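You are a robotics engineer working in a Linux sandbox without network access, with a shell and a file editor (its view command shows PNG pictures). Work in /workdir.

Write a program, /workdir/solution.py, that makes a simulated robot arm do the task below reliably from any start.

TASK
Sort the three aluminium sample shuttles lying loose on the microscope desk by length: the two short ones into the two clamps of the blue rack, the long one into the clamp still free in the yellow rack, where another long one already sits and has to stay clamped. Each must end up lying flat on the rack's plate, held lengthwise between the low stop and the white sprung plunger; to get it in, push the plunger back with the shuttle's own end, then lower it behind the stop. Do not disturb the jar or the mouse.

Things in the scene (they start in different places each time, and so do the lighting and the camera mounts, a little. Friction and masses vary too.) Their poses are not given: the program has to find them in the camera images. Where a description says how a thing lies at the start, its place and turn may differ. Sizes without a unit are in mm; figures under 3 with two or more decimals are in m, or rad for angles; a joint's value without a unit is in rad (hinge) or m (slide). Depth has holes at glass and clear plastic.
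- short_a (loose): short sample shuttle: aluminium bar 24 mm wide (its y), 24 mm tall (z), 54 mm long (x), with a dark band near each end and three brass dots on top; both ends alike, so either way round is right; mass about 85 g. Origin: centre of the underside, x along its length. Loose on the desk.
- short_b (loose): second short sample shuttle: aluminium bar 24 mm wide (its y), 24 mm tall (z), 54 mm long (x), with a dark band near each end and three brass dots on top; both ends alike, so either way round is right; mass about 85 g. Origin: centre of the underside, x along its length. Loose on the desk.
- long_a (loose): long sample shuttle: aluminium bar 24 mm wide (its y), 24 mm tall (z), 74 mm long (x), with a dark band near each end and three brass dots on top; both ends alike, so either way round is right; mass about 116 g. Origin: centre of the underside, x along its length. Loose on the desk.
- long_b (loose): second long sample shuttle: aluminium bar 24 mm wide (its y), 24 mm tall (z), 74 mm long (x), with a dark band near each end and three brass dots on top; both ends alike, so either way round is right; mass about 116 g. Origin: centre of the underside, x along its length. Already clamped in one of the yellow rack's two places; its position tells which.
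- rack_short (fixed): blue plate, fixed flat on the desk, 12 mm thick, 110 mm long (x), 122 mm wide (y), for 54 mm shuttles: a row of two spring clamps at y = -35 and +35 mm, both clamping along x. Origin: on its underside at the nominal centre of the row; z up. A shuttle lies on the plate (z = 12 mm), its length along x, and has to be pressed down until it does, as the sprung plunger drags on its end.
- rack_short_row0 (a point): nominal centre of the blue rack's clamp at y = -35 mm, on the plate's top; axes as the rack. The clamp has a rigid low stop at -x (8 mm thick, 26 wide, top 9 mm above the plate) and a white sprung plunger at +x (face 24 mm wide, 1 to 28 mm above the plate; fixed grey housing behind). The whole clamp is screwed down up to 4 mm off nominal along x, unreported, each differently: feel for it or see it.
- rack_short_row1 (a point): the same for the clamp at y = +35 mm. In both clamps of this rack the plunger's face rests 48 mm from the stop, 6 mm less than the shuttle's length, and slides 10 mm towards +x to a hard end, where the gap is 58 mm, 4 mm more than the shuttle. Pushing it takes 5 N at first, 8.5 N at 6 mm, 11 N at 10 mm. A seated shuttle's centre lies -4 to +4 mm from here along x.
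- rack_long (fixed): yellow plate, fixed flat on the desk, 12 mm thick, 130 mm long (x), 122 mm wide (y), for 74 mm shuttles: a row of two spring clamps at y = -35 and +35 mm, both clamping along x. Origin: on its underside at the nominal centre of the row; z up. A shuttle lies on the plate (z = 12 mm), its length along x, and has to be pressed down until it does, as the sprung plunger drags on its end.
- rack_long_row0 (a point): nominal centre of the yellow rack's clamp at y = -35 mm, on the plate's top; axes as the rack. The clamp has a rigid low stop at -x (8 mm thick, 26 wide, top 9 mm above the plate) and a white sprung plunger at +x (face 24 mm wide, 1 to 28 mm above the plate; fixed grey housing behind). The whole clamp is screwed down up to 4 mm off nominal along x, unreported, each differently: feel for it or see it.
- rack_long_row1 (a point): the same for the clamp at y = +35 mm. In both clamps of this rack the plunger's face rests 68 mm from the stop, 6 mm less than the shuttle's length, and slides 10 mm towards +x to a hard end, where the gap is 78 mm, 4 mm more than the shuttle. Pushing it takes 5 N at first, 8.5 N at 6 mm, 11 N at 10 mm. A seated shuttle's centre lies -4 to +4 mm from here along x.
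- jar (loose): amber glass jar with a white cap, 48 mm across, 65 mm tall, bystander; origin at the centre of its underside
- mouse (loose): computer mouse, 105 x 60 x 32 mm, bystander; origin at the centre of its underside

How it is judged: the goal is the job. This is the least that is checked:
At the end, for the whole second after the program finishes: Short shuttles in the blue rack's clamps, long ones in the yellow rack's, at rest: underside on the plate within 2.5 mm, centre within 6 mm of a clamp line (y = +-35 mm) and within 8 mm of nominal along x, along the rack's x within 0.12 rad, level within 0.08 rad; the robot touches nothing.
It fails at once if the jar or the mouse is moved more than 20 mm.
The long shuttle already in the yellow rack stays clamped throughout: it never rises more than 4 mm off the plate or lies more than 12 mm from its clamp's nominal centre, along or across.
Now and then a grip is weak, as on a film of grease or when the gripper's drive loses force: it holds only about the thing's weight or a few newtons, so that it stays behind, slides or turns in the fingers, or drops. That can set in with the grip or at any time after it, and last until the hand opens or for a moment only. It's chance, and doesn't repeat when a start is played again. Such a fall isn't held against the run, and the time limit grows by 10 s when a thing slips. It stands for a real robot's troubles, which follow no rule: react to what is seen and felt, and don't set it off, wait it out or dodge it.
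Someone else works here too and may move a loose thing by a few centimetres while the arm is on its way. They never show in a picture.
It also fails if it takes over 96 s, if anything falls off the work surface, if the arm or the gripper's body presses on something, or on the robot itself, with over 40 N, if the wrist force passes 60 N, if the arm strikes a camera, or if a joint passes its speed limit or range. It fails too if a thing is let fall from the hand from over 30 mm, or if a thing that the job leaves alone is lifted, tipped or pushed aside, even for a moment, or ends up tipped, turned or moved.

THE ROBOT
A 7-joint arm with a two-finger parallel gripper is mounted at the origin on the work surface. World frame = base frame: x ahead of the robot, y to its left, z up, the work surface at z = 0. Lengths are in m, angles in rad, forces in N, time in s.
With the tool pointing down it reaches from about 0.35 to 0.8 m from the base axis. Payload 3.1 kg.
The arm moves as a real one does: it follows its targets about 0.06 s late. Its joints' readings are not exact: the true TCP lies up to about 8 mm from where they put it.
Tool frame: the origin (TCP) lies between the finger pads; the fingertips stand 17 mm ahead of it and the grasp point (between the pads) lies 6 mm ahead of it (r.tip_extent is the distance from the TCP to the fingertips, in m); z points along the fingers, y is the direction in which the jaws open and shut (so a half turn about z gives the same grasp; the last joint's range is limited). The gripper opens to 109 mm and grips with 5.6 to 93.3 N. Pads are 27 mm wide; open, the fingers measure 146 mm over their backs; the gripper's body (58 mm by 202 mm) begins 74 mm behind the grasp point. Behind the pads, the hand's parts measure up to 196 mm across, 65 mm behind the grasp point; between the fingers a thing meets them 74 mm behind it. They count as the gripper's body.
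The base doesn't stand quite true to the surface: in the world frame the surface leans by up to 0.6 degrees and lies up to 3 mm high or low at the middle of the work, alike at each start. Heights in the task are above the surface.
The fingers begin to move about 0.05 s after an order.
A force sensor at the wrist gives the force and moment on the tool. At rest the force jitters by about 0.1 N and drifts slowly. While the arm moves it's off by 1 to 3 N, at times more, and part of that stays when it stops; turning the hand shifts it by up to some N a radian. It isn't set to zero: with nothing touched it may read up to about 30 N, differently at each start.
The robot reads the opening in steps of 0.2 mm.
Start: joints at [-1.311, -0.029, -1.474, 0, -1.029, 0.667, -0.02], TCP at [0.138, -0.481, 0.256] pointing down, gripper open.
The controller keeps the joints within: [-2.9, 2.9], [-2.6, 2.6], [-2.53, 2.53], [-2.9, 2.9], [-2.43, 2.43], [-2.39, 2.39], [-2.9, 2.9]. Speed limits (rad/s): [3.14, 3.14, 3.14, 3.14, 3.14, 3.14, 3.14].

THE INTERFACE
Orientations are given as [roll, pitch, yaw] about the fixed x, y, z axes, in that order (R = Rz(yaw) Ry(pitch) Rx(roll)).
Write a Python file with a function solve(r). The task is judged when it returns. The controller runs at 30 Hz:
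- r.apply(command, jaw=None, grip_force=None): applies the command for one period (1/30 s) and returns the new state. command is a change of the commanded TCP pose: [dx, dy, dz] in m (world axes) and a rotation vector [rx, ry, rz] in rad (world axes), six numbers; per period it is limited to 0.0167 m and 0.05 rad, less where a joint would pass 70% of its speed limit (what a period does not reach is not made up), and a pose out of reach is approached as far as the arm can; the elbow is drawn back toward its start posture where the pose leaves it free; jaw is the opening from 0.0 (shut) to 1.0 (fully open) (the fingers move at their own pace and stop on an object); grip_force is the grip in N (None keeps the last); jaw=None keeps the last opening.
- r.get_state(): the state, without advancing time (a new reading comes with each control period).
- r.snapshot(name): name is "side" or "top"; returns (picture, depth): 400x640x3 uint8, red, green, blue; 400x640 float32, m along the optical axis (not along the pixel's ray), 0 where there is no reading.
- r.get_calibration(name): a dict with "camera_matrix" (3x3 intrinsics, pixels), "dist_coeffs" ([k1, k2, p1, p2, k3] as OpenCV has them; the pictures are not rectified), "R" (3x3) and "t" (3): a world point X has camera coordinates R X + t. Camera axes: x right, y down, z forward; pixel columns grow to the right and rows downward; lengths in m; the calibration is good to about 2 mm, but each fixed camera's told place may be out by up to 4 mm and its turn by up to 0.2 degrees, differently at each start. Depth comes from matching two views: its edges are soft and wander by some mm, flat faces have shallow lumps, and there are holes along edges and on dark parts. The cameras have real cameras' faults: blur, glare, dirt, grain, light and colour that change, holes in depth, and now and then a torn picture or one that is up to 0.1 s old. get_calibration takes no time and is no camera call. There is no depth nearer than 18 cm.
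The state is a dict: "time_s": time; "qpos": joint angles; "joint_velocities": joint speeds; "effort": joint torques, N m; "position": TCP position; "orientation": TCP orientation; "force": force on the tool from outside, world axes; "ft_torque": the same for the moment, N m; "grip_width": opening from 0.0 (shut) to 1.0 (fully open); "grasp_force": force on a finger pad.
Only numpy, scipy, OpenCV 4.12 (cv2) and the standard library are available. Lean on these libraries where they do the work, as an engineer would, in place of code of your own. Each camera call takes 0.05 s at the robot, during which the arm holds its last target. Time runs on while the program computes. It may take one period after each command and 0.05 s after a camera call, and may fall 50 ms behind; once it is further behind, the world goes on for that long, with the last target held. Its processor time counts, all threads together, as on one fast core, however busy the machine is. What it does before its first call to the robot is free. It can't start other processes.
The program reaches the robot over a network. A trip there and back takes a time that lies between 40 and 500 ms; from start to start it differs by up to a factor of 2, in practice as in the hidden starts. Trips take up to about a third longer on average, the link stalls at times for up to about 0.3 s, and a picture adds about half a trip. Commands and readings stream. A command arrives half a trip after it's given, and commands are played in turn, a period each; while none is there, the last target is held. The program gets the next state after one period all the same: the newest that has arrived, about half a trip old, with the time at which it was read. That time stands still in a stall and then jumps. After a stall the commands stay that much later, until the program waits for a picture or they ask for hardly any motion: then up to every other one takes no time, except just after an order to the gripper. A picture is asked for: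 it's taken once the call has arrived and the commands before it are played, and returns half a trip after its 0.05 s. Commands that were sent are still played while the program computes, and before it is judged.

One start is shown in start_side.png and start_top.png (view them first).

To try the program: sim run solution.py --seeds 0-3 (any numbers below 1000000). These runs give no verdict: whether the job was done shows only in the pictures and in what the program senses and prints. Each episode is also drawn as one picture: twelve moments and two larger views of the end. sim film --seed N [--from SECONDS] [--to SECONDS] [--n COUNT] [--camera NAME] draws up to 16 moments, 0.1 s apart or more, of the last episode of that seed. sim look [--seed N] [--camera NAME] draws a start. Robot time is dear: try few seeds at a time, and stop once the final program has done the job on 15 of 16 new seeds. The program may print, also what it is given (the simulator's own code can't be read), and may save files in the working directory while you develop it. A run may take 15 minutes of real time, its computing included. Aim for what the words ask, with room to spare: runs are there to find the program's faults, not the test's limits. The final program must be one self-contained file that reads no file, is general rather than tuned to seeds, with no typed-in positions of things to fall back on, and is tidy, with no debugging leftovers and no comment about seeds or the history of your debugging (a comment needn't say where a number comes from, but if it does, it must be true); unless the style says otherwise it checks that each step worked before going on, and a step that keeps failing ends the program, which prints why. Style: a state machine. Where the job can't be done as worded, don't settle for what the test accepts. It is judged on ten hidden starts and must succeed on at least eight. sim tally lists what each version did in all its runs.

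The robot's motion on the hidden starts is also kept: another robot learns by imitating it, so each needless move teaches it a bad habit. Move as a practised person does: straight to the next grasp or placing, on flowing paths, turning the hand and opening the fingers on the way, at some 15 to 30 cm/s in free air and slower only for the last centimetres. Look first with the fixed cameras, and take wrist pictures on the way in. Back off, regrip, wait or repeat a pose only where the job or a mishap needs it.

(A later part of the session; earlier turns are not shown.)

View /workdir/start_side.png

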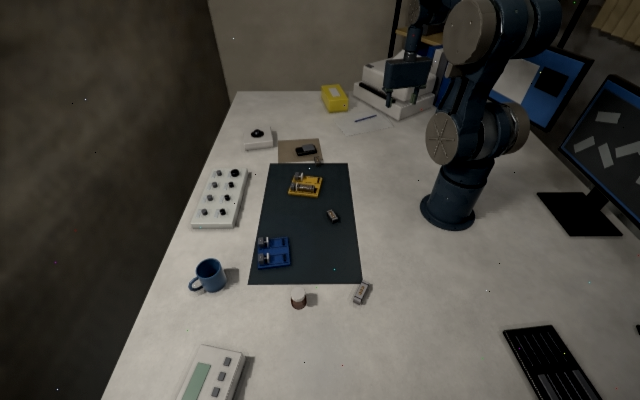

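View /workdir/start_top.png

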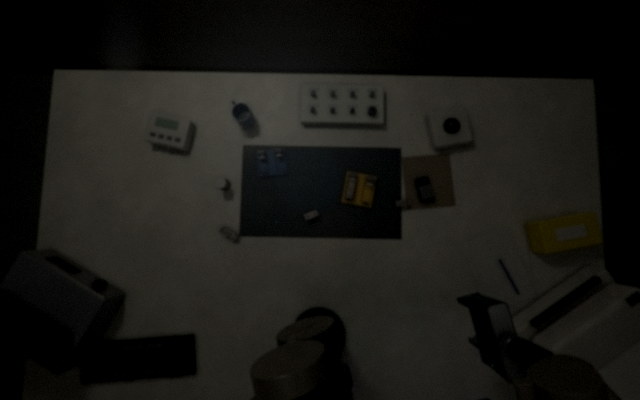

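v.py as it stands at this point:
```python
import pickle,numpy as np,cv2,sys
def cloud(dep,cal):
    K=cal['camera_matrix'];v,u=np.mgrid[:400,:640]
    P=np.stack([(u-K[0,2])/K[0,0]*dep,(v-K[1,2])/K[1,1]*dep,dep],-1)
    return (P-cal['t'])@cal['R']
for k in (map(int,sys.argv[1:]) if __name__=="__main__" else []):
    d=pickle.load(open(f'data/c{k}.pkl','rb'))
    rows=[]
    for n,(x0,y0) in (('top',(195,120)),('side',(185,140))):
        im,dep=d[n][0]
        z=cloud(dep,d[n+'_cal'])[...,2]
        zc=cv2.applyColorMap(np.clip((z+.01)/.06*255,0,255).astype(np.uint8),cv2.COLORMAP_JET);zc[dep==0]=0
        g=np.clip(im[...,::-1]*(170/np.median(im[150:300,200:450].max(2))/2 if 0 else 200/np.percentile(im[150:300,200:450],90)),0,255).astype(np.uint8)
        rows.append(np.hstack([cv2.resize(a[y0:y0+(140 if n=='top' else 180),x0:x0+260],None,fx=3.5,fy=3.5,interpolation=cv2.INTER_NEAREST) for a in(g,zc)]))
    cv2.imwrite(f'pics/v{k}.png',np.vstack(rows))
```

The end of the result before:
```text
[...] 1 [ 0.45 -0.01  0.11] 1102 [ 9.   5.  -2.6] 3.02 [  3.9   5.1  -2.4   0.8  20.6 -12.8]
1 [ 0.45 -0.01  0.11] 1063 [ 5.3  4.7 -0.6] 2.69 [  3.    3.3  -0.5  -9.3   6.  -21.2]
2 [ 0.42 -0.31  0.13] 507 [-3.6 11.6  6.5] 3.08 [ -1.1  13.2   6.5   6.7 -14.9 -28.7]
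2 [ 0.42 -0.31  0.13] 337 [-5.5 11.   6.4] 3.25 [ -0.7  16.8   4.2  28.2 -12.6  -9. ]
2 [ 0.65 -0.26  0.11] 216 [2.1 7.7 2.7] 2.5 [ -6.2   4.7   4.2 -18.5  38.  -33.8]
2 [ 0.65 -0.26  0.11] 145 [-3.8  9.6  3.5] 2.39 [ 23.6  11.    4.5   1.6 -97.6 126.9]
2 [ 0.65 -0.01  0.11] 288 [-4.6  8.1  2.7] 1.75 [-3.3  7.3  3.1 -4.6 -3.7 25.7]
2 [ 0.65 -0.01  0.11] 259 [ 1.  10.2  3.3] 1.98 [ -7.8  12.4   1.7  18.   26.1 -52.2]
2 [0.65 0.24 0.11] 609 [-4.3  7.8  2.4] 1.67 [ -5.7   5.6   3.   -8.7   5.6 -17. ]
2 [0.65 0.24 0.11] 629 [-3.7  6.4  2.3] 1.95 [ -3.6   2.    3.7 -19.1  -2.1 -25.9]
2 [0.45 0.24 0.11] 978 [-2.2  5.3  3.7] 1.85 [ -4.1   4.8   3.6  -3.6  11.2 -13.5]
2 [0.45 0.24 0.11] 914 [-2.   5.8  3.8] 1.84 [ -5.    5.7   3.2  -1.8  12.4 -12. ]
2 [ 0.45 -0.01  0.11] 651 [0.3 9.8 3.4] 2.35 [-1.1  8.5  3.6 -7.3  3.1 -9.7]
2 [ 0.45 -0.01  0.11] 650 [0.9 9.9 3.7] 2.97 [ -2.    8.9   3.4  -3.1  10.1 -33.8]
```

```bash
cd /workdir; cat > h.py <<'E'
import pickle,numpy as np,cv2,sys
from v import cloud
from scipy.spatial.transform import Rotation as Ro
from scipy.optimize import least_squares
np.set_printoptions(suppress=True,linewidth=200)
def sdf(Q,g):
    hx,hy,top,rr,rc=g
    q=np.stack([abs(Q[:,0])-hx,abs(Q[:,1])-hy,-Q[:,2]-top],1)+rr
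    b=np.linalg.norm(np.maximum(q,0),axis=1)+np.minimum(q.max(1),0)-rr
    return np.where(Q[:,2]<-.2,np.hypot(Q[:,0],Q[:,1])-rc,b)
S=[]
for k in range(3):
  d=pickle.load(open(f'data/e{k}.pkl','rb'))
  for sh in d['shots']:
    R=Ro.from_euler('xyz',sh['s']['orientation']).as_matrix()
    for im,dep in sh['side']:
        m=np.where(dep>0,dep,9).astype('f')
        ok=(cv2.dilate(dep,np.ones((3,3)))-cv2.erode(m,np.ones((3,3)))<.03)&(dep>0)
        Q=(cloud(dep,d['side_cal'])[ok]-sh['s']['position'])@R
        rad=np.hypot(Q[:,0],Q[:,1])
        Q=Q[((abs(Q[:,0])<.045)&(abs(Q[:,1])<.12)&(Q[:,2]<-.085)&(Q[:,2]>-.19)&((rad>.042)|(Q[:,2]>-.16)))|((rad<.045)&(Q[:,2]<-.212)&(Q[:,2]>-.288))]
        S.append((k,sh['s']['position'],R,Q))
def fit(g):
    out=[];cost=0
    for k,p,R,Q in S:
        f=least_squares(lambda t:sdf(Q-t[:3]@R,g),np.zeros(3),loss='soft_l1',f_scale=.002,x_scale=.001);out.append((f.x,f.fun.std()));cost+=f.cost
    return out,cost
from scipy.optimize import minimize
for rr in(.004,.008,.012,.016):
  for rc in(.028,.03,.032):print(rr,rc,fit([.029,.101,.173,rr,rc])[1])
for hx in (.027,.028,.029,.03):print(hx,[fit([hx,hy,.173,.01,.03])[1] for hy in(.098,.1,.102)])
g=[.029,.101,.173,.01,.03]
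for (k,p,R,Q),(t,s) in zip(S,fit(g)[0]):print(k,p.round(2),len(Q),(t*1e3).round(1),round(s*1e3,2))
E
python3 h.py
```

```text
0.004 0.028 0.08873112612740541
0.004 0.03 0.08158318588458313
0.004 0.032 0.08742286781978026
0.008 0.028 0.08913692291428299
0.008 0.03 0.0824144983360757
0.008 0.032 0.0888268288636815
0.012 0.028 0.09022583014570529
0.012 0.03 0.08466157297656841
0.012 0.032 0.09247142947863046
0.016 0.028 0.09435814824402018
0.016 0.03 0.09080675545417102
0.016 0.032 0.10078484301479529
0.027 [np.float64(0.0921946179082669), np.float64(0.0866097130232107), np.float64(0.0864414802220365)]
0.028 [np.float64(0.08928687966168551), np.float64(0.08418078019252466), np.float64(0.08444148941414673)]
0.029 [np.float64(0.08822115454161396), np.float64(0.08353478897146155), np.float64(0.0841601434153098)]
0.03 [np.float64(0.08893612687054893), np.float64(0.08462178575973171), np.float64(0.08556318769611479)]
0 [ 0.42 -0.31  0.13] 1085 [-3.   0.6 -0.1] 3.35
0 [ 0.42 -0.31  0.13] 1094 [-3.6  0.2  0.5] 3.01
0 [ 0.65 -0.26  0.11] 572 [-1.4 -0.4 -2.1] 2.83
0 [ 0.65 -0.26  0.11] 575 [-0.1  0.8 -2.7] 3.25
0 [ 0.65 -0.01  0.11] 852 [-2.1  0.2 -0.8] 2.62
0 [ 0.65 -0.01  0.11] 792 [-2.7 -0.5 -0.5] 2.29
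0 [0.65 0.24 0.11] 1274 [-2.1 -1.8  0.1] 2.0
0 [0.65 0.24 0.11] 1245 [-2.9 -1.8 -0.2] 1.87
0 [0.45 0.24 0.11] 2259 [-2.7 -2.7  1.1] 1.94
0 [0.45 0.24 0.11] 2231 [-2.6 -2.8  0.1] 2.11
0 [ 0.45 -0.01  0.11] 1623 [-1.1 -0.6  0.9] 3.03
0 [ 0.45 -0.01  0.11] 1620 [-2.7 -0.2  0.7] 3.03
1 [ 0.42 -0.31  0.13] 1031 [ 2.9 -0.2 -1.4] 3.09
1 [ 0.42 -0.31  0.13] 1016 [ 4.1 -0.7 -1.5] 3.42
1 [ 0.65 -0.26  0.11] 564 [ 8.   0.4 -1.1] 2.66
1 [ 0.65 -0.26  0.11] 565 [ 7.7 -0.1 -0.6] 3.06
1 [ 0.65 -0.01  0.11] 829 [ 5.2  1.8 -2.2] 2.5
1 [ 0.65 -0.01  0.11] 820 [ 5.4  1.8 -1.9] 2.2
1 [0.65 0.24 0.11] 1092 [ 4.2 -0.3 -2. ] 1.95
1 [0.65 0.24 0.11] 1104 [ 4.8  0.2 -1.5] 2.09
1 [0.45 0.24 0.11] 2069 [ 3.4 -2.1 -2.5] 1.97
1 [0.45 0.24 0.11] 2109 [ 2.7 -1.6 -2.8] 1.88
1 [ 0.45 -0.01  0.11] 1520 [ 6.  -0.5 -1.4] 3.08
1 [ 0.45 -0.01  0.11] 1536 [ 4.1 -0.8  0. ] 2.83
2 [ 0.42 -0.31  0.13] 999 [-3.2  6.2  6.4] 3.26
2 [ 0.42 -0.31  0.13] 917 [-2.3  6.9  5.4] 3.48
2 [ 0.65 -0.26  0.11] 525 [-0.8  2.8  3.2] 3.15
2 [ 0.65 -0.26  0.11] 506 [-1.9  5.4  3. ] 3.1
2 [ 0.65 -0.01  0.11] 660 [-1.   4.   3.3] 2.19
2 [ 0.65 -0.01  0.11] 694 [0.8 4.8 3.6] 2.16
2 [0.65 0.24 0.11] 1083 [-2.   1.8  3. ] 2.28
2 [0.65 0.24 0.11] 1071 [-2.4  1.   2.9] 2.14
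2 [0.45 0.24 0.11] 1945 [-1.6 -0.3  3.8] 2.03
2 [0.45 0.24 0.11] 1862 [-2.   0.3  4.2] 1.98
2 [ 0.45 -0.01  0.11] 1313 [-1.3  4.1  4.3] 2.71
2 [ 0.45 -0.01  0.11] 1372 [-1.4  4.1  4.5] 3.09
```

```bash
cd /workdir; cat > perc.py <<'E'
import numpy as np, cv2
from scipy.optimize import least_squares
from scipy.special import expit

BAR = 0.024
PLATE = 0.012
RACK_WIDTH = 0.122
ROWS = (-0.035, 0.035)
SHORT, LONG = 0.054, 0.074
CELL = 0.003
MAP_X = np.arange(0.24, 0.84, CELL)
MAP_Y = np.arange(-0.54, 0.54, CELL)


def turn(yaw):
    c, s = np.cos(yaw), np.sin(yaw)
    return np.array([[c, -s, 0], [s, c, 0], [0, 0, 1]])


class Camera:
    def __init__(self, cal):
        self.K = cal["camera_matrix"]; self.dist = cal["dist_coeffs"]
        self.R = cal["R"]
        self.eye = -cal["t"] @ cal["R"]
        v, u = np.mgrid[:400, :640]
        self.pixels = np.stack([u, v], -1).astype(np.float32)
        flat = cv2.undistortPoints(self.pixels.reshape(-1, 1, 2), self.K, self.dist).reshape(400, 640, 2)
        self.rays = (np.dstack([flat, np.ones((400, 640))]) @ self.R).astype(np.float32)

    def project(self, p):
        c = (p - self.eye) @ self.R.T
        return c[..., :2] / c[..., 2:] * np.diag(self.K)[:2] + self.K[:2, 2]

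    def level(self, depth):
        p = (self.eye + self.rays[::2, ::2] * depth[::2, ::2, None])[depth[::2, ::2] > 0]
        p = p[(p[:, 0] > .28) & (p[:, 0] < .78) & (abs(p[:, 1]) < .5) & (abs(p[:, 2]) < .03)]
        A = np.c_[p[:, :2], np.ones(len(p))]
        plane = np.array([0, 0, np.median(p[:, 2])])
        for band in (.010, .006, .004, .004):
            keep = abs(A @ plane - p[:, 2]) < band
            plane = np.linalg.lstsq(A[keep], p[keep, 2], rcond=None)[0]
        self.plane = plane
        L = cv2.Rodrigues(np.array([plane[1], -plane[0], 0]))[0]   # desk -> world
        self.L = L; self.o = np.array([0, 0, plane[2]])
        self.R = self.R @ L
        self.eye = (self.eye - self.o) @ L
        self.rays = self.rays @ L.astype(np.float32)


class View:
    def __init__(self, cam, frames, level=False):
        self.cam = cam
        self.colour = np.mean([f[0] for f in frames], 0, dtype=np.float32)
        d = np.array([f[1] for f in frames])
        self.depth = (d.sum(0) / np.maximum((d > 0).sum(0), 1)).astype(np.float32)
        if level: cam.level(self.depth)
        self.height = np.float32(cam.eye[2]) + cam.rays[..., 2] * self.depth
        self.valid = (self.depth > 0)

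    def plan(self, img, z, xs=MAP_X, ys=MAP_Y):
        X, Y = np.meshgrid(xs, ys, indexing="ij")
        uv = self.cam.project(np.dstack([X, Y, np.full_like(X, z)])).astype(np.float32)
        return cv2.remap(img, uv, None, cv2.INTER_LINEAR)
E
cat > g.py <<'E'
from perc import *
import pickle
acc={}
for k in range(10):
    d=pickle.load(open(f'data/c{k}.pkl','rb'))
    v=View(Camera(d['top_cal']),d['top'],True)
    H=v.plan(np.where(v.valid,v.height,0).astype('f'),.012)
    n,lab,st,ce=cv2.connectedComponentsWithStats(cv2.morphologyEx((H>.006).astype('u1'),cv2.MORPH_OPEN,np.ones((3,3))))
    for i in range(1,n):
        if 1300<st[i,4]<2200 and .01<np.median(H[lab==i])<.017:
            pts=np.argwhere(lab==i).astype('f');(a,b),(w,h),ang=cv2.minAreaRect(pts);yaw=(np.radians(ang)+np.pi/4)%(np.pi/2)-np.pi/4
            c=np.array([MAP_X[0]+a*CELL,MAP_Y[0]+b*CELL,0]);col=v.plan(v.colour,.012)[lab==i].mean(0);kind='y' if col[0]>col[2] else 'b'
            print(k,kind,c.round(3),round(yaw,2),w*3,h*3,col.round())
            P=(v.cam.eye+v.cam.rays*v.depth[...,None])[v.valid];Q=(P-c)@turn(yaw);Q=Q[(abs(Q[:,:2])<.09).all(1)]
            acc.setdefault(kind,[]).append(Q)
for kind in acc:
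    Q=np.vstack(acc[kind]);m=abs(abs(Q[:,1])-.035)<.007
    print(kind,[(x,round(np.median(Q[m&(abs(Q[:,0]-x/1e3)<.002),2])*1e3)) for x in range(-72,76,4)])
    m=(abs(Q[:,0]-(.047 if kind=='b' else .057))<.005)
    print([(x,round(np.median(Q[m&(abs(Q[:,1]-x/1e3)<.002),2])*1e3)) for x in range(-72,76,4)])
d=pickle.load(open('data/c5.pkl','rb'));a=np.mean([f[0] for f in d['side']],0)[160:290,235:345,::-1]
d=pickle.load(open('data/c8.pkl','rb'));b=np.mean([f[0] for f in d['side']],0)[160:290,235:345,::-1]*1.5
cv2.imwrite('pics/o.png',cv2.resize(np.hstack([a,b]),None,fx=8,fy=8,interpolation=cv2.INTER_CUBIC))
E
python3 g.py
```

View /workdir/pics/o.png

```text
0 b [0.645 0.101 0.   ] -0.22 128.85667419433594 121.04718017578125 [66. 78. 92.]
0 y [ 0.712 -0.107  0.   ] 0.07 135.85004425048828 122.55313110351562 [119. 111.  65.]
1 b [ 0.605 -0.114  0.   ] 0.1 117.0992317199707 126.25725173950195 [24. 35. 52.]
1 y [0.666 0.256 0.   ] -0.03 126.95904922485352 141.53656768798828 [77. 72. 35.]
2 b [0.658 0.188 0.   ] -0.19 125.13191986083984 119.97183609008789 [18. 27. 39.]
2 y [ 0.674 -0.186  0.   ] -0.13 125.09295272827148 141.54733657836914 [85. 72. 37.]
3 y [0.631 0.226 0.   ] -0.13 124.68296813964844 140.46234512329102 [125. 110.  73.]
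3 b [ 0.641 -0.034  0.   ] 0.0 123.0 117.0 [37. 51. 75.]
4 y [ 0.619 -0.117  0.   ] -0.16 128.09080123901367 141.95448303222656 [54. 42. 15.]
4 b [0.723 0.042 0.   ] -0.15 129.9462432861328 116.29891204833984 [14. 22. 32.]
5 b [ 0.585 -0.08   0.   ] -0.09 126.02574920654297 121.40841293334961 [33. 49. 80.]
5 y [0.62  0.235 0.   ] -0.15 128.47242736816406 136.16039657592773 [108. 106.  71.]
6 b [0.643 0.215 0.   ] -0.08 127.05958557128906 120.83117294311523 [23. 30. 45.]
6 y [ 0.66  -0.214  0.   ] -0.08 125.81390762329102 132.29144668579102 [63. 48. 22.]
7 y [0.654 0.14  0.   ] 0.14 139.58288955688477 126.85496520996094 [120. 104.  63.]
7 b [ 0.684 -0.225  0.   ] -0.09 123.44718933105469 114.61097717285156 [36. 47. 63.]
8 b [ 0.646 -0.042  0.   ] 0.07 117.01276016235352 121.33424377441406 [ 72.  89. 114.]
8 y [0.67  0.141 0.   ] 0.14 140.9230728149414 130.92470169067383 [176. 149.  89.]
9 b [0.617 0.112 0.   ] 0.12 112.7475700378418 125.0270004272461 [1. 1. 3.]
9 y [ 0.655 -0.237  0.   ] -0.08 134.63922500610352 138.27593994140625 [31. 24.  6.]
b [(-72, 0), (-68, 1), (-64, 1), (-60, 3), (-56, 8), (-52, 12), (-48, 14), (-44, 16), (-40, 17), (-36, 14), (-32, 13), (-28, 13), (-24, 12), (-20, 12), (-16, 12), (-12, 12), (-8, 12), (-4, 12), (0, 12), (4, 13), (8, 18), (12, 27), (16, 30), (20, 30), (24, 30), (28, 32), (32, 35), (36, 37), (40, 35), (44, 29), (48, 21), (52, 15), (56, 8), (60, 5), (64, 2), (68, 1), (72, 1)]
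[(-72, 1), (-68, 0), (-64, 2), (-60, 8), (-56, 12), (-52, 15), (-48, 19), (-44, 24), (-40, 29), (-36, 26), (-32, 25), (-28, 24), (-24, 22), (-20, 18), (-16, 12), (-12, 10), (-8, 11), (-4, 11), (0, 10), (4, 10), (8, 10), (12, 11), (16, 12), (20, 15), (24, 20), (28, 24), (32, 23), (36, 26), (40, 25), (44, 24), (48, 20), (52, 14), (56, 12), (60, 7), (64, 3), (68, 1), (72, 1)]
y [(-72, 2), (-68, 5), (-64, 9), (-60, 12), (-56, 15), (-52, 18), (-48, 21), (-44, 20), (-40, 28), (-36, 16), (-32, 31), (-28, 22), (-24, 32), (-20, 27), (-16, 32), (-12, 34), (-8, 17), (-4, 14), (0, 22), (4, 15), (8, 16), (12, 23), (16, 26), (20, 30), (24, 33), (28, 34), (32, 31), (36, 33), (40, 35), (44, 35), (48, 35), (52, 32), (56, 27), (60, 20), (64, 14), (68, 6), (72, 2)]
[(-72, -1), (-68, -1), (-64, 1), (-60, 6), (-56, 10), (-52, 14), (-48, 18), (-44, 24), (-40, 25), (-36, 26), (-32, 26), (-28, 25), (-24, 20), (-20, 18), (-16, 13), (-12, 12), (-8, 11), (-4, 11), (0, 10), (4, 11), (8, 11), (12, 11), (16, 13), (20, 15), (24, 20), (28, 27), (32, 27), (36, 26), (40, 25), (44, 25), (48, 24), (52, 17), (56, 9), (60, 6), (64, 4), (68, 2), (72, 0)]
[ WARN:0@2.597] global loadsave.cpp:1063 imwrite_ Unsupported depth image for selected encoder is fallbacked to CV_8U.
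```

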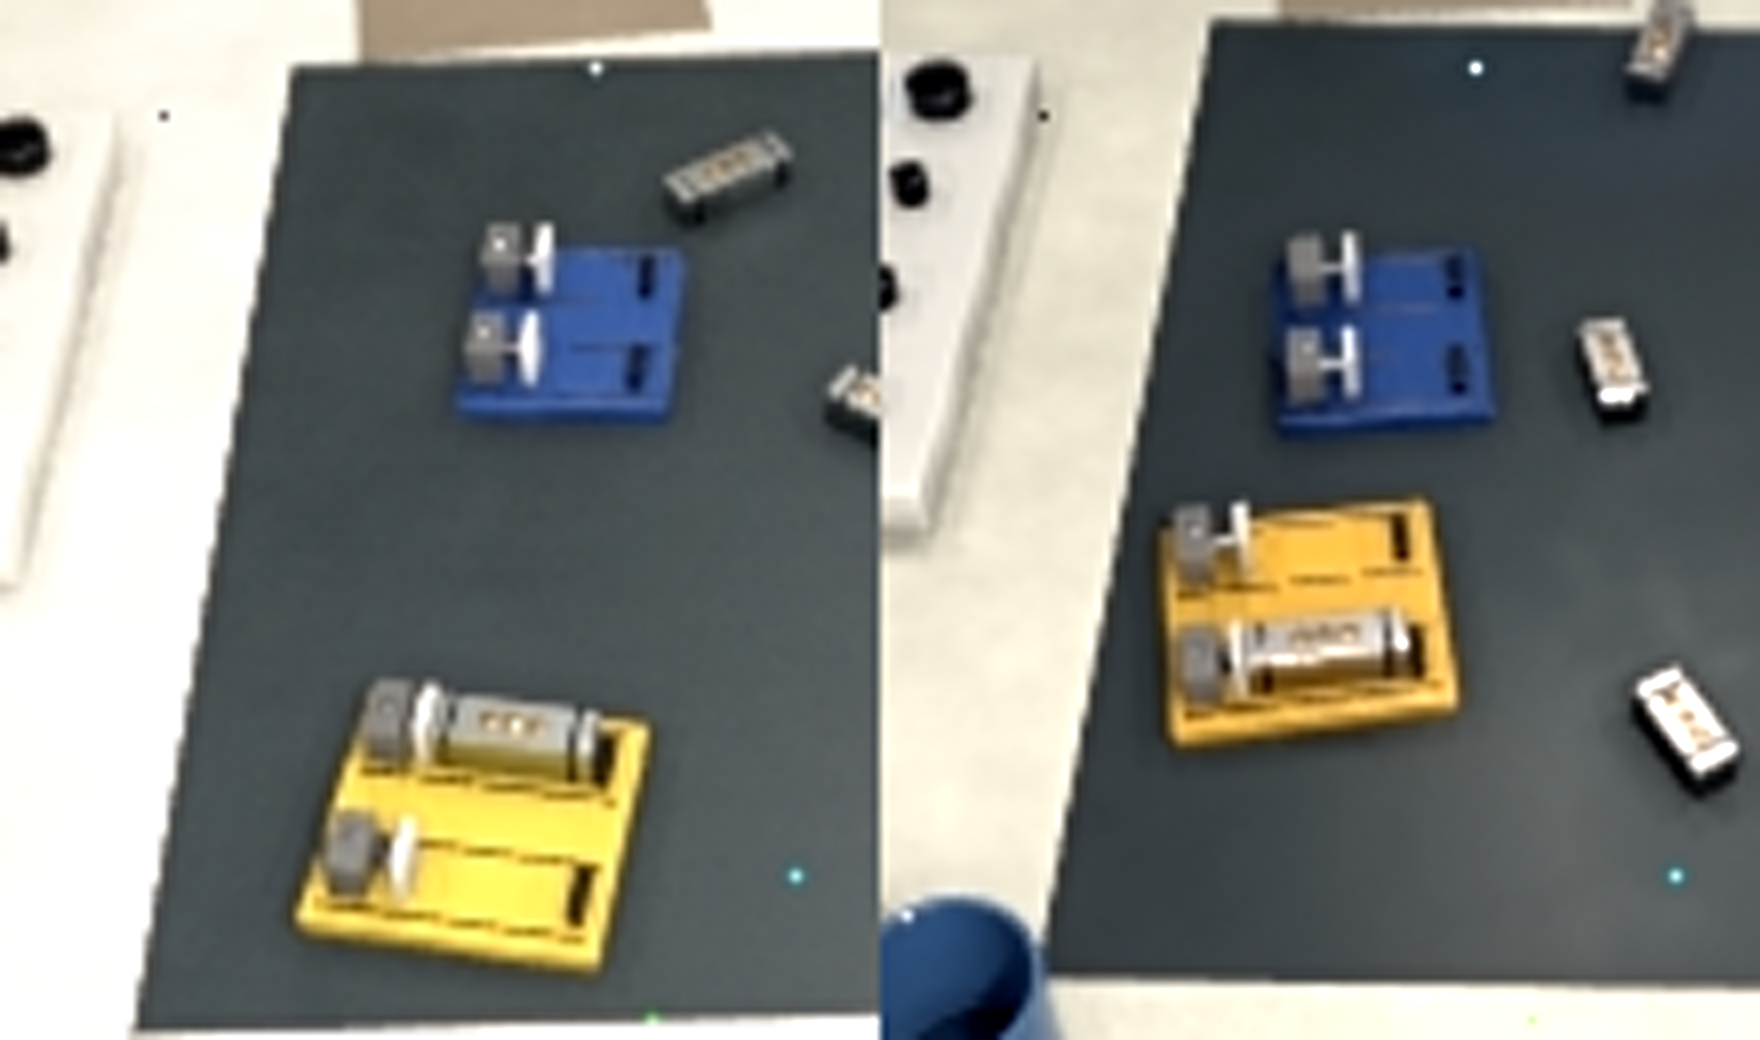

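```bash
cd /workdir; cat >> perc.py <<'E'


# A box is (centre, half sizes, paint); each paint gets one colour for its top and one for its sides.
G = dict(pc=.010, hx=.019, hl=.008, hw=.013, hh=.030, pt=.003)
def shuttle_boxes(length, x=0.0, y=0.0, z=0.0):
    return [((x, y, z + BAR / 2), (length / 2, BAR / 2, BAR / 2), "metal")]

def rack_boxes(length, taken=(), shifts=(0, 0)):
    boxes = [((G['pc'], 0, PLATE / 2), (length / 2 + .028, RACK_WIDTH / 2, PLATE / 2), "plate")]
    for row, (y, dx) in enumerate(zip(ROWS, shifts)):
        face = dx + length / 2 - (0 if row in taken else .006)
        boxes += [((dx - length / 2 - .004, y, PLATE + .0045), (.004, .013, .0045), "stop"),
                  ((face + G['pt'], y, PLATE + .0145), (G['pt'], .012, .0135), "plunger"),
                  ((dx + length / 2 + G['hx'], y, PLATE + G['hh']/2), (G['hl'], G['hw'], G['hh']/2), "housing")]
        if row in taken:
            boxes += shuttle_boxes(length, dx, y, PLATE)
    return boxes

def plan_of(boxes, yaw, radius):
    n = int(radius / CELL)
    g = np.arange(-n, n + 1) * CELL
    q = np.stack(np.meshgrid(g, g, indexing="ij"), -1) @ turn(yaw)[:2, :2]
    h = np.zeros(q.shape[:2], np.float32)
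    for c, half, _ in boxes:
        h[(abs(q - c[:2]) < half[:2]).all(-1)] = c[2] + half[2]
    return cv2.GaussianBlur(h, (0, 0), 1.2)

SQUARE = np.array([[-1, -1], [1, -1], [1, 1], [-1, 1]])
def render(cam, pix, rays, boxes, origin, R, blurs):
    """height with blur[0], paint cover with blur[1]"""
    eye = (cam.eye - origin) @ R
    c = np.array([b[0] for b in boxes]); half = np.array([b[1] for b in boxes])
    toward = np.where(eye > c, 1., -1.)
    quads = np.empty((len(boxes), 3, 4, 3))
    for a in range(3):
        quads[:, a, :, a] = toward[:, a, None]
        quads[:, a, :, (a + 1) % 3] = SQUARE[:, 0]
        quads[:, a, :, (a + 2) % 3] = SQUARE[:, 1]
    uv = cam.project((c[:, None, None] + quads * half[:, None, None]) @ R.T + origin)
    edge = np.roll(uv, -1, 2) - uv
    normal = edge[..., ::-1] * [-1, 1] / np.linalg.norm(edge, axis=-1, keepdims=True)
    normal *= np.sign(((uv.mean(2, keepdims=True) - uv) * normal).sum(-1, keepdims=True))
    ...
E
echo
```

```bash
cd /workdir; python3 - <<'E'
s=open('perc.py').read()
s=s[:s.index('SQUARE =')]
s+='''
SQUARE = np.array([[-1, -1], [1, -1], [1, 1], [-1, 1]])

def corners(boxes, origin, R):
    signs = np.array(np.meshgrid(*[(-1, 1)] * 3)).reshape(3, -1).T
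    return np.vstack([c + signs * half for c, half, _ in boxes]) @ R.T + origin

def render(cam, window, boxes, origin, R):
    pix = cam.pixels[window]; shape = pix.shape[:2]
    eye = (cam.eye - origin) @ R
    c = np.array([b[0] for b in boxes]); half = np.array([b[1] for b in boxes])
    toward = np.where(eye > c, 1., -1.)
    quads = np.empty((len(boxes), 3, 4, 3))
    for a in range(3):
        quads[:, a, :, a] = toward[:, a, None]
        quads[:, a, :, (a + 1) % 3] = SQUARE[:, 0]
        quads[:, a, :, (a + 2) % 3] = SQUARE[:, 1]
    quads = (c[:, None, None] + quads * half[:, None, None]) @ R.T + origin
    uv = cam.project(quads)
    edge = np.roll(uv, -1, 2) - uv
    normal = edge[..., ::-1] * [-1, 1] / np.linalg.norm(edge, axis=-1, keepdims=True)
    normal *= np.sign(((uv.mean(2, keepdims=True) - uv) * normal).sum(-1, keepdims=True))
    inside = normal.reshape(-1, 2).astype(np.float32) @ pix.reshape(-1, 2).T
    inside += (.5 - (normal * uv).sum(-1)).reshape(-1, 1).astype(np.float32)
    inside = inside.clip(0, 1).reshape(len(boxes), 3, 4, -1)
    pairs = (inside[:, :, :2] + inside[:, :, 2:] - 1).clip(0, 1)
    faces = pairs[:, :, 0] * pairs[:, :, 1] * (abs(eye - c) > half)[..., None]
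    order = np.argsort(np.where([b[2] == "plate" for b in boxes], np.inf, np.linalg.norm(c - eye, axis=1)))
    clear = np.ones(faces.shape[-1], np.float32)
    for i in order:
        cover = faces[i].sum(0).clip(0, 1)
        faces[i] *= clear
        clear *= 1 - cover
    height = (quads[..., 2].mean(2).astype(np.float32).ravel() @ faces.reshape(-1, faces.shape[-1])).reshape(shape)
    paints = sorted({b[2] for b in boxes})
    layers = [clear]
    for p in paints:
        f = faces[[b[2] == p for b in boxes]].sum(0)
        layers += [f[2], f[0] + f[1]]
    return height, np.stack(layers, -1).reshape(*shape, -1)

DB = 1.3
def fit(view, model, guess, wc=1.0, blur=.8, wd=.3, slack=.01):
    """model(params) -> boxes, origin, R ; params in metres"""
    cam = view.cam
    uv = cam.project(corners(*model(guess)))
    (u0, v0), (u1, v1) = np.maximum(uv.min(0).astype(int) - 6, 0), uv.max(0).astype(int) + 8
    win = np.s_[v0:v1, u0:u1]
    h, layers = render(cam, win, *model(guess))
    body = (layers[..., 0] < .5).astype(np.uint8)
    seen = view.height[win]
    near = cv2.dilate(body, np.ones((9, 9))) > 0
    tall = cv2.dilate(((seen > .06) & view.valid[win]).astype(np.uint8), np.ones((5, 5))) > 0
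    use_d = near & view.valid[win] & ~tall
    use_c = (cv2.dilate(body, np.ones((5, 5))) > 0) & ~tall
    colour = view.colour[win]
    back = cv2.inpaint(colour.astype(np.uint8), cv2.dilate(body, np.ones((5, 5))), 2, cv2.INPAINT_TELEA).astype(np.float32)[use_c]
    colour = colour[use_c]
    grey = colour.mean(1, keepdims=True); bg = back.mean(1, keepdims=True)
    colour = np.c_[colour[:, :1] + colour[:, 1:2] - 2 * colour[:, 2:], grey] ; back = np.c_[back[:, :1] + back[:, 1:2] - 2 * back[:, 2:], bg]
    def errors(p):
        h, layers = render(cam, win, *model(p))
        eh = (cv2.GaussianBlur(h, (0, 0), DB) - seen)[use_d]
        A = cv2.GaussianBlur(layers, (0, 0), blur)[use_c].astype(float)
        y = colour - A[:, :1] * back
        ec = y - A @ np.linalg.solve(A.T @ A + 1e-3 * np.eye(A.shape[1]), A.T @ y)
        return eh, ec
    p = np.array(guess, float)
    for it in range(2):
        eh, ec = errors(p)
        sc = ec.std(0) + 1
        def res(x):
            eh, ec = errors(x)
            return np.r_[eh / .003 * wd, (ec / sc).ravel() * wc, (x - guess) / slack]
        from scipy.optimize import approx_fprime
        p = least_squares(res, p, jac=lambda x: approx_fprime(x, res, 2e-4), x_scale=.001, loss="soft_l1", max_nfev=5, xtol=1e-5, ftol=1e-3).x
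    eh, ec = errors(p)
    return p, eh.std(), ec.std(0)

def match(view, boxes, yaws, radius, z, xs=MAP_X, ys=MAP_Y):
    ok = (view.valid).astype(np.float32)
    w = view.plan(ok, z, xs, ys)
    h = view.plan(view.height.clip(-.01, .06) * ok, z, xs, ys) / np.maximum(w, 1e-3)
    best = np.full(h.shape, np.inf, np.float32); arg = np.zeros(h.shape, np.float32)
    for yaw in yaws:
        T = plan_of(boxes, yaw, radius)
        M = (cv2.dilate((T > .005).astype(np.uint8), np.ones((7, 7))) > 0).astype(np.float32)
        f = lambda a, k: cv2.filter2D(a, -1, k, borderType=cv2.BORDER_CONSTANT)
        cost = (f(w * h * h, M) - 2 * f(w * h, T * M) + f(w, T * T * M) + f(1-w, T*T*M)*.3) / (T * T * M).sum()
        arg[cost < best] = yaw; best = np.minimum(best, cost)
    return best, arg
'''
open('perc.py','w').write(s)
E
cat > t1.py <<'E'
from perc import *
import perc,pickle,time,sys
np.set_printoptions(suppress=True,linewidth=200,precision=1)
cv2.setNumThreads(1)
out=[]
for k in range(10):
    d=pickle.load(open(f'data/c{k}.pkl','rb'))
    V=[View(Camera(d[n+'_cal']),d[n],True) for n in('top','side')]
    items=[];t=time.time()
    yaws=np.arange(-.5,.51,.1)
    for L,opts in((SHORT,[()]),(LONG,[(0,),(1,)])):
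        r=[]
        for tk in opts:
            b,a=match(V[0],rack_boxes(L,tk),yaws,.11,.015);b[:10]=b[-10:]=9;i,j=np.unravel_index(b.argmin(),b.shape);r.append((b[i,j],tk,MAP_X[i],MAP_Y[j],a[i,j]))
        print(k,L,[round(float(x[0]),3) for x in r]);items.append(('r',L)+min(r))
    R=[match(V[0],shuttle_boxes(L),np.arange(0,np.pi,np.pi/16),.054,.022) for L in(SHORT,LONG)]
    B=np.array([r[0] for r in R]);B0=B.copy()
    for n in range(5):
        l,i,j=np.unravel_index(B.argmin(),B.shape);print('   s',l,B0[:,i-3:i+4,j-3:j+4].min((1,2))*100,round(MAP_X[i],3),round(MAP_Y[j],3))
        if n<3:items.append(('s',(SHORT,LONG)[l],B[l,i,j],(),MAP_X[i],MAP_Y[j],R[l][1][i,j]))
        B[:,max(i-10,0):i+11,max(j-10,0):j+11]=9
    print(time.time()-t)
    out.append(items)
pickle.dump(out,open('data/items.pkl','wb'))
E
OMP_NUM_THREADS=1 python3 t1.py
```

```text
0 0.054 [0.094]
0 0.074 [0.05, 0.134]
   s 1 [6.4 4.7] 0.837 0.537
   s 1 [24.   5.1] 0.531 -0.039
   s 0 [ 6.8 12.1] 0.435 0.135
   s 0 [ 8.5 22. ] 0.519 -0.321
Traceback (most recent call last):
  File "/workdir/t1.py", line 19, in <module>
    l,i,j=np.unravel_index(B.argmin(),B.shape);print('   s',l,B0[:,i-3:i+4,j-3:j+4].min((1,2))*100,round(MAP_X[i],3),round(MAP_Y[j],3))
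                                                              ~~~~~~~~~~~~~~~~~~~~~~~~~^^^^^^^
ValueError: zero-size array to reduction operation minimum which has no identity
```

```bash
cd /workdir; python3 - <<'E'
s=open('perc.py').read()
s=s.replace("    return best, arg","    r=np.hypot(xs[:,None],ys);best[(r>.8)|(r<.3)]=9;best[:10]=best[-10:]=9;best[:,:10]=best[:,-10:]=9\n    return best, arg")
open('perc.py','w').write(s)
E
OMP_NUM_THREADS=1 python3 t1.py
cat > t2.py <<'E'
from perc import *
import perc,pickle,time,sys
np.set_printoptions(suppress=True,linewidth=200,precision=1)
cv2.setNumThreads(1)
I=pickle.load(open('data/items.pkl','rb'))
VV=[]
for k in range(10):
    d=pickle.load(open(f'data/c{k}.pkl','rb'))
    VV.append([View(Camera(d[n+'_cal']),d[n],True) for n in('top','side')])
def run(wc,wd,verbose=False):
  E={'r':[],'s':[]};T=time.time();Q=[]
  for k,V in enumerate(VV):
    P=[]
    for kind,L,_,tk,x,y,yaw in I[k]:
        if kind=='r':m=lambda p:(rack_boxes(L,tk,p[3:5]),np.r_[p[:2],0],turn(p[2]/.06));g=np.array([x,y,yaw*.06,0,0]);s=.06
        else:m=lambda p:(shuttle_boxes(L),np.r_[p[:2],0],turn(p[2]/.03));g=np.array([x,y,yaw*.03]);s=.03
        F=[fit(v,m,g,wc,b,wd) for v,b in zip(V,(1.1,.6))];a,b=F[0][0],F[1][0];Q.append([F[0][1],F[1][1]])
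        P.append((a[:2],b[:2],(b[2]-a[2])/s))
        if verbose:print(k,kind,L,(b-a)[:2]*1e3,round((b[2]-a[2])/s,3),a[3:]*1e3,b[3:]*1e3,F[0][2],F[1][2])
    D=np.array([b-a for a,b,_ in P]);D-=D.mean(0)
    for it,dd,p in zip(I[k],D,P):E[it[0]].append(np.r_[dd*1e3,p[2]*1e3])
  print(wc,wd,{k:(np.mean(v,0),np.std(v,0),np.abs(v).max(0)) for k,v in E.items()},np.mean(Q,0)*1e3,round((time.time()-T)/10,2))
if __name__=='__main__':
  run(0,.3);run(1,.3,True);run(.3,.3);run(1,1)
E
OMP_NUM_THREADS=1 python3 t2.py
```

```text
0 0.054 [0.094]
0 0.074 [0.05, 0.199]
   s 1 [24.   5.1] 0.531 -0.039
   s 0 [ 6.8 12.1] 0.435 0.135
   s 0 [ 8.5 22. ] 0.519 -0.321
   s 0 [34.  36.7] 0.597 0.075
   s 0 [37.7 42.8] 0.612 0.144
5.703253746032715
1 0.054 [0.076]
1 0.074 [0.181, 0.061]
   s 0 [ 5.7 27.9] 0.429 0.003
   s 0 [ 6.1 15.2] 0.537 0.159
   s 1 [24.4  7.4] 0.369 -0.282
   s 0 [36.2 39.1] 0.564 -0.153
   s 0 [36.6 36.7] 0.612 0.225
5.601346492767334
2 0.054 [0.078]
2 0.074 [0.189, 0.066]
   s 0 [ 4.2 23.9] 0.546 -0.024
   s 1 [25.   6.4] 0.45 -0.372
   s 0 [ 9.1 21.3] 0.525 0.282
   s 0 [31.5 36.9] 0.609 0.162
   s 0 [34.8 36. ] 0.618 -0.207
5.577536106109619
3 0.054 [0.078]
3 0.074 [0.046, 0.181]
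   s 1 [26.3  5.3] 0.516 -0.093
   s 0 [ 6.1 22.1] 0.426 -0.207
   s 0 [ 8.6 11.7] 0.555 0.126
   s 1 [36.9 33.4] 0.594 -0.012
   s 0 [39.1 41.5] 0.588 0.264
5.570068836212158
4 0.054 [0.081]
4 0.074 [0.191, 0.049]
   s 1 [20.3  4.3] 0.546 0.03
   s 0 [ 5.8 19.6] 0.414 0.372
   s 0 [ 8.4 19.9] 0.402 -0.243
   s 0 [34.6 38.6] 0.567 -0.15
   s 0 [36.  38.7] 0.699 0.096
5.56617283821106
5 0.054 [0.081]
5 0.074 [0.047, 0.183]
   s 1 [25.1  2.9] 0.495 -0.192
   s 0 [ 6.6 18.3] 0.372 0.24
   s 0 [ 7.6 18.9] 0.423 -0.006
   s 0 [27.3 32.4] 0.573 0.276
   s 1 [36.8 34.9] 0.543 -0.051
5.557756662368774
6 0.054 [0.086]
6 0.074 [0.215, 0.037]
   s 1 [29.7  4.6] 0.432 0.225
   s 0 [ 8.  16.8] 0.474 -0.042
   s 0 [ 9.1 23.4] 0.492 -0.324
   s 1 [34.7 32.3] 0.6 0.24
   s 1 [36.1 32.3] 0.594 0.192
5.574366807937622
7 0.054 [0.073]
7 0.074 [0.055, 0.217]
   s 0 [ 3.6 17. ] 0.576 -0.099
   s 0 [ 3.9 19.5] 0.42 -0.186
   s 1 [28.2  5.9] 0.366 0.294
   s 0 [31.2 34.9] 0.639 -0.252
   s 1 [34.4 34. ] 0.639 -0.195
5.583502292633057
8 0.054 [0.064]
8 0.074 [0.2, 0.062]
   s 1 [22.3  4.3] 0.489 -0.288
   s 0 [ 7.6 20. ] 0.489 0.207
   s 0 [10.6 25.8] 0.519 -0.015
   s 1 [36.2 34.9] 0.603 -0.069
   s 0 [35.4 36.1] 0.6 -0.018
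5.515004634857178
9 0.054 [0.074]
9 0.074 [0.057, 0.173]
   s 1 [22.5  3.2] 0.396 -0.189
   s 0 [ 7.4 19.9] 0.435 0.105
   s 0 [ 9.9 19. ] 0.501 0.312
   s 0 [28.6 36.4] 0.603 -0.195
   s 1 [39.7 39.1] 0.573 0.129
5.580848693847656
0 0.3 {'r': (array([ 0.,  0., 23.]), array([ 1.8,  1.6, 34.7]), array([ 4.4,  3.7, 94.8])), 's': (array([ -0. ,  -0. , -26.2]), array([  2.1,   2.2, 109.8]), array([  5. ,   5.1, 263.5]))} [2.5 2.5] 0.5
0 r 0.054 [-1.8  1.3] -0.021 [7.9 0.9] [ 5.2 -2.3] [5.7 4.2] [12.3 13.3]
0 r 0.074 [-3.3  0.4] -0.007 [ 1.6 -1. ] [2.8 0.9] [23.2 10.3] [25.3 21.5]
0 s 0.074 [-5.6  1.6] 0.011 [] [] [3.3 4.2] [7.4 9.9]
0 s 0.054 [-4.9 -0.2] 0.012 [] [] [2.7 4.5] [10.5 23.2]
0 s 0.054 [-2.7  3.3] -0.008 [] [] [2.9 7.1] [ 4.5 27. ]
1 r 0.054 [ 3.2 -0.5] 0.043 [-0.7  4.4] [-2.6  5.7] [7.  4.1] [12.7  7.1]
1 r 0.074 [ 2.6 -2. ] 0.017 [0.8 0.1] [1.1 0.5] [12.8 10.9] [19.5 20.9]
1 s 0.054 [ 1.8 -0.6] 0.003 [] [] [2.5 3.8] [4.9 4.9]
1 s 0.054 [ 2.2 -1. ] 0.008 [] [] [2.4 2.7] [ 5.4 11.8]
1 s 0.074 [-0.4 -0.7] -0.161 [] [] [2.2 3.2] [ 2.1 11. ]
2 r 0.054 [4.1 2.7] 0.05 [2.4 5.1] [-3.3  2. ] [4.9 4.6] [2.7 1.7]
2 r 0.074 [3.5 7.5] 0.001 [5.7 8.1] [5.5 7.7] [12.2 10.3] [17.  7.]
2 s 0.054 [1.3 4.9] 0.035 [] [] [2.6 4.6] [4.6 6.5]
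2 s 0.074 [9.7 1.3] -0.095 [] [] [3.6 8.2] [ 7.6 10.9]
2 s 0.054 [0.7 1.2] -0.087 [] [] [2.8 6.5] [6.3 8.7]
3 r 0.054 [1.2 5.5] -0.025 [-2.7  3. ] [-3.5  0.3] [12.1  6.6] [10.4  6.8]
3 r 0.074 [2.2 6.1] 0.002 [3.5 5.8] [0.7 2.9] [15.6 12.3] [18.3 11.6]
3 s 0.074 [-0.2  4.7] -0.004 [] [] [3.7 5. ] [4.3 6.1]
3 s 0.054 [-0.6  5. ] -0.016 [] [] [2.4 4.7] [3.1 3.6]
3 s 0.054 [-2.7  2.7] 0.025 [] [] [3.  5.1] [4.3 9.1]
4 r 0.054 [3.2 2.4] 0.001 [2.1 2.2] [2.4 2.5] [7.6 4.5] [10.8 13. ]
4 r 0.074 [4.3 1.2] -0.0 [2.1 1.9] [1.6 0.7] [13.   7.3] [16.2 16.9]
4 s 0.074 [2.4 1.7] 0.012 [] [] [4.2 2.8] [8.6 7.9]
4 s 0.054 [-2.3 -1.1] 0.049 [] [] [2. 6.] [13.8 21. ]
4 s 0.054 [-0.7  3.2] 0.027 [] [] [2.9 7.8] [ 6.  15.3]
5 r 0.054 [3.1 0.7] -0.036 [5.1 6.5] [5.9 4.6] [12.1  5.9] [19.4 15.2]
5 r 0.074 [3.7 0.8] 0.008 [3.7 2.4] [ 0.8 -0.9] [17.8 12.1] [22.3 24.6]
5 s 0.074 [1.1 1. ] -0.026 [] [] [3.8 4.5] [ 8.5 11.5]
5 s 0.054 [-0.3 -2. ] 0.042 [] [] [2.7 7.6] [16.1 28.2]
5 s 0.054 [ 0.8 -0.5] 0.035 [] [] [3. 8.] [ 8.7 36.1]
6 r 0.054 [5.  3.9] 0.016 [0.7 5.7] [-1.7  5.3] [6.2 4.1] [10.8 11.1]
6 r 0.074 [2.7 3.8] -0.023 [-0.3  0.1] [ 0.8 -0.8] [10.3  6.6] [16.8 12.8]
6 s 0.074 [2.3 4.6] 0.018 [] [] [3.4 4.4] [ 8.5 13.1]
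6 s 0.054 [0.2 5.1] 0.06 [] [] [2.4 3.4] [4.4 6. ]
6 s 0.054 [1.8 2.8] 0.112 [] [] [2.7 6.7] [ 3.5 18. ]
7 r 0.054 [2.1 4.9] -0.004 [-1.1 -2.1] [-0.5 -0.3] [8.5 9.8] [16.5 21.5]
7 r 0.074 [4.8 6. ] -0.005 [ 2.5 -1.6] [ 1.4 -4.1] [15.7  9.8] [27.7 22.4]
7 s 0.054 [0.6 5.5] 0.013 [] [] [3.8 4.4] [ 7.2 13.1]
7 s 0.054 [-1.2  7.2] -0.11 [] [] [4.3 6.3] [ 6.8 35.5]
7 s 0.074 [2.4 5.7] -0.101 [] [] [4.  9.7] [13.8 22. ]
8 r 0.054 [-2.5  3.1] 0.019 [2.2 6.3] [1.9 6.4] [13.   6.5] [13.2 11.3]
8 r 0.074 [-2.7  4. ] 0.011 [4.9 6. ] [3.2 4.3] [27.6 18. ] [22.  18.2]
8 s 0.074 [-2.3  3.8] 0.034 [] [] [4.6 8.8] [ 5.1 12. ]
8 s 0.054 [-3.8  0.3] -0.028 [] [] [ 5.2 10.4] [ 7.9 21. ]
8 s 0.054 [-3.3  1.1] 0.014 [] [] [5.3 7.2] [ 5.7 23.3]
9 r 0.054 [-3.2 -0.6] 0.015 [-1.6 -2.6] [-0.3 -1.3] [2.7 1.5] [11.   7.9]
9 r 0.074 [ 0.5 -0.4] 0.007 [4.1 0.4] [ 2.4 -0.7] [10.2  3.9] [19.9 19.8]
9 s 0.074 [-2.2 -1.4] 0.057 [] [] [2.1 5.5] [ 5.4 20. ]
9 s 0.054 [-2.8 -2.1] -0.006 [] [] [1.6 2.4] [ 4.1 21.7]
9 s 0.054 [-4.1 -3.5] 0.022 [] [] [1.4 2.5] [ 9.8 25.4]
1 0.3 {'r': (array([1.2, 0.4, 3.7]), array([ 1.1,  1.1, 20.5]), array([ 3.1,  4. , 49.8])), 's': (array([-0.8, -0.3, -1.8]), array([ 1.8,  1.3, 56.8]), array([  5.8,   2.6, 160.7]))} [2.9 2.8] 0.59
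0.3 0.3 {'r': (array([0.4, 0.3, 9.9]), array([ 1.4,  1.3, 21.4]), array([ 3. ,  3.6, 65. ])), 's': (array([ -0.3,  -0.2, -18.2]), array([ 1.6,  1.3, 63.2]), array([  5.2,   2.7, 226.6]))} [2.6 2.6] 0.53
1 1 {'r': (array([0.5, 0.3, 9.9]), array([ 1.3,  1.3, 20.5]), array([ 2.7,  3.5, 59.2])), 's': (array([ -0.3,  -0.2, -16.7]), array([ 1.6,  1.2, 63.8]), array([  5.2,   2.7, 229.7]))} [2.7 2.7] 0.51
```

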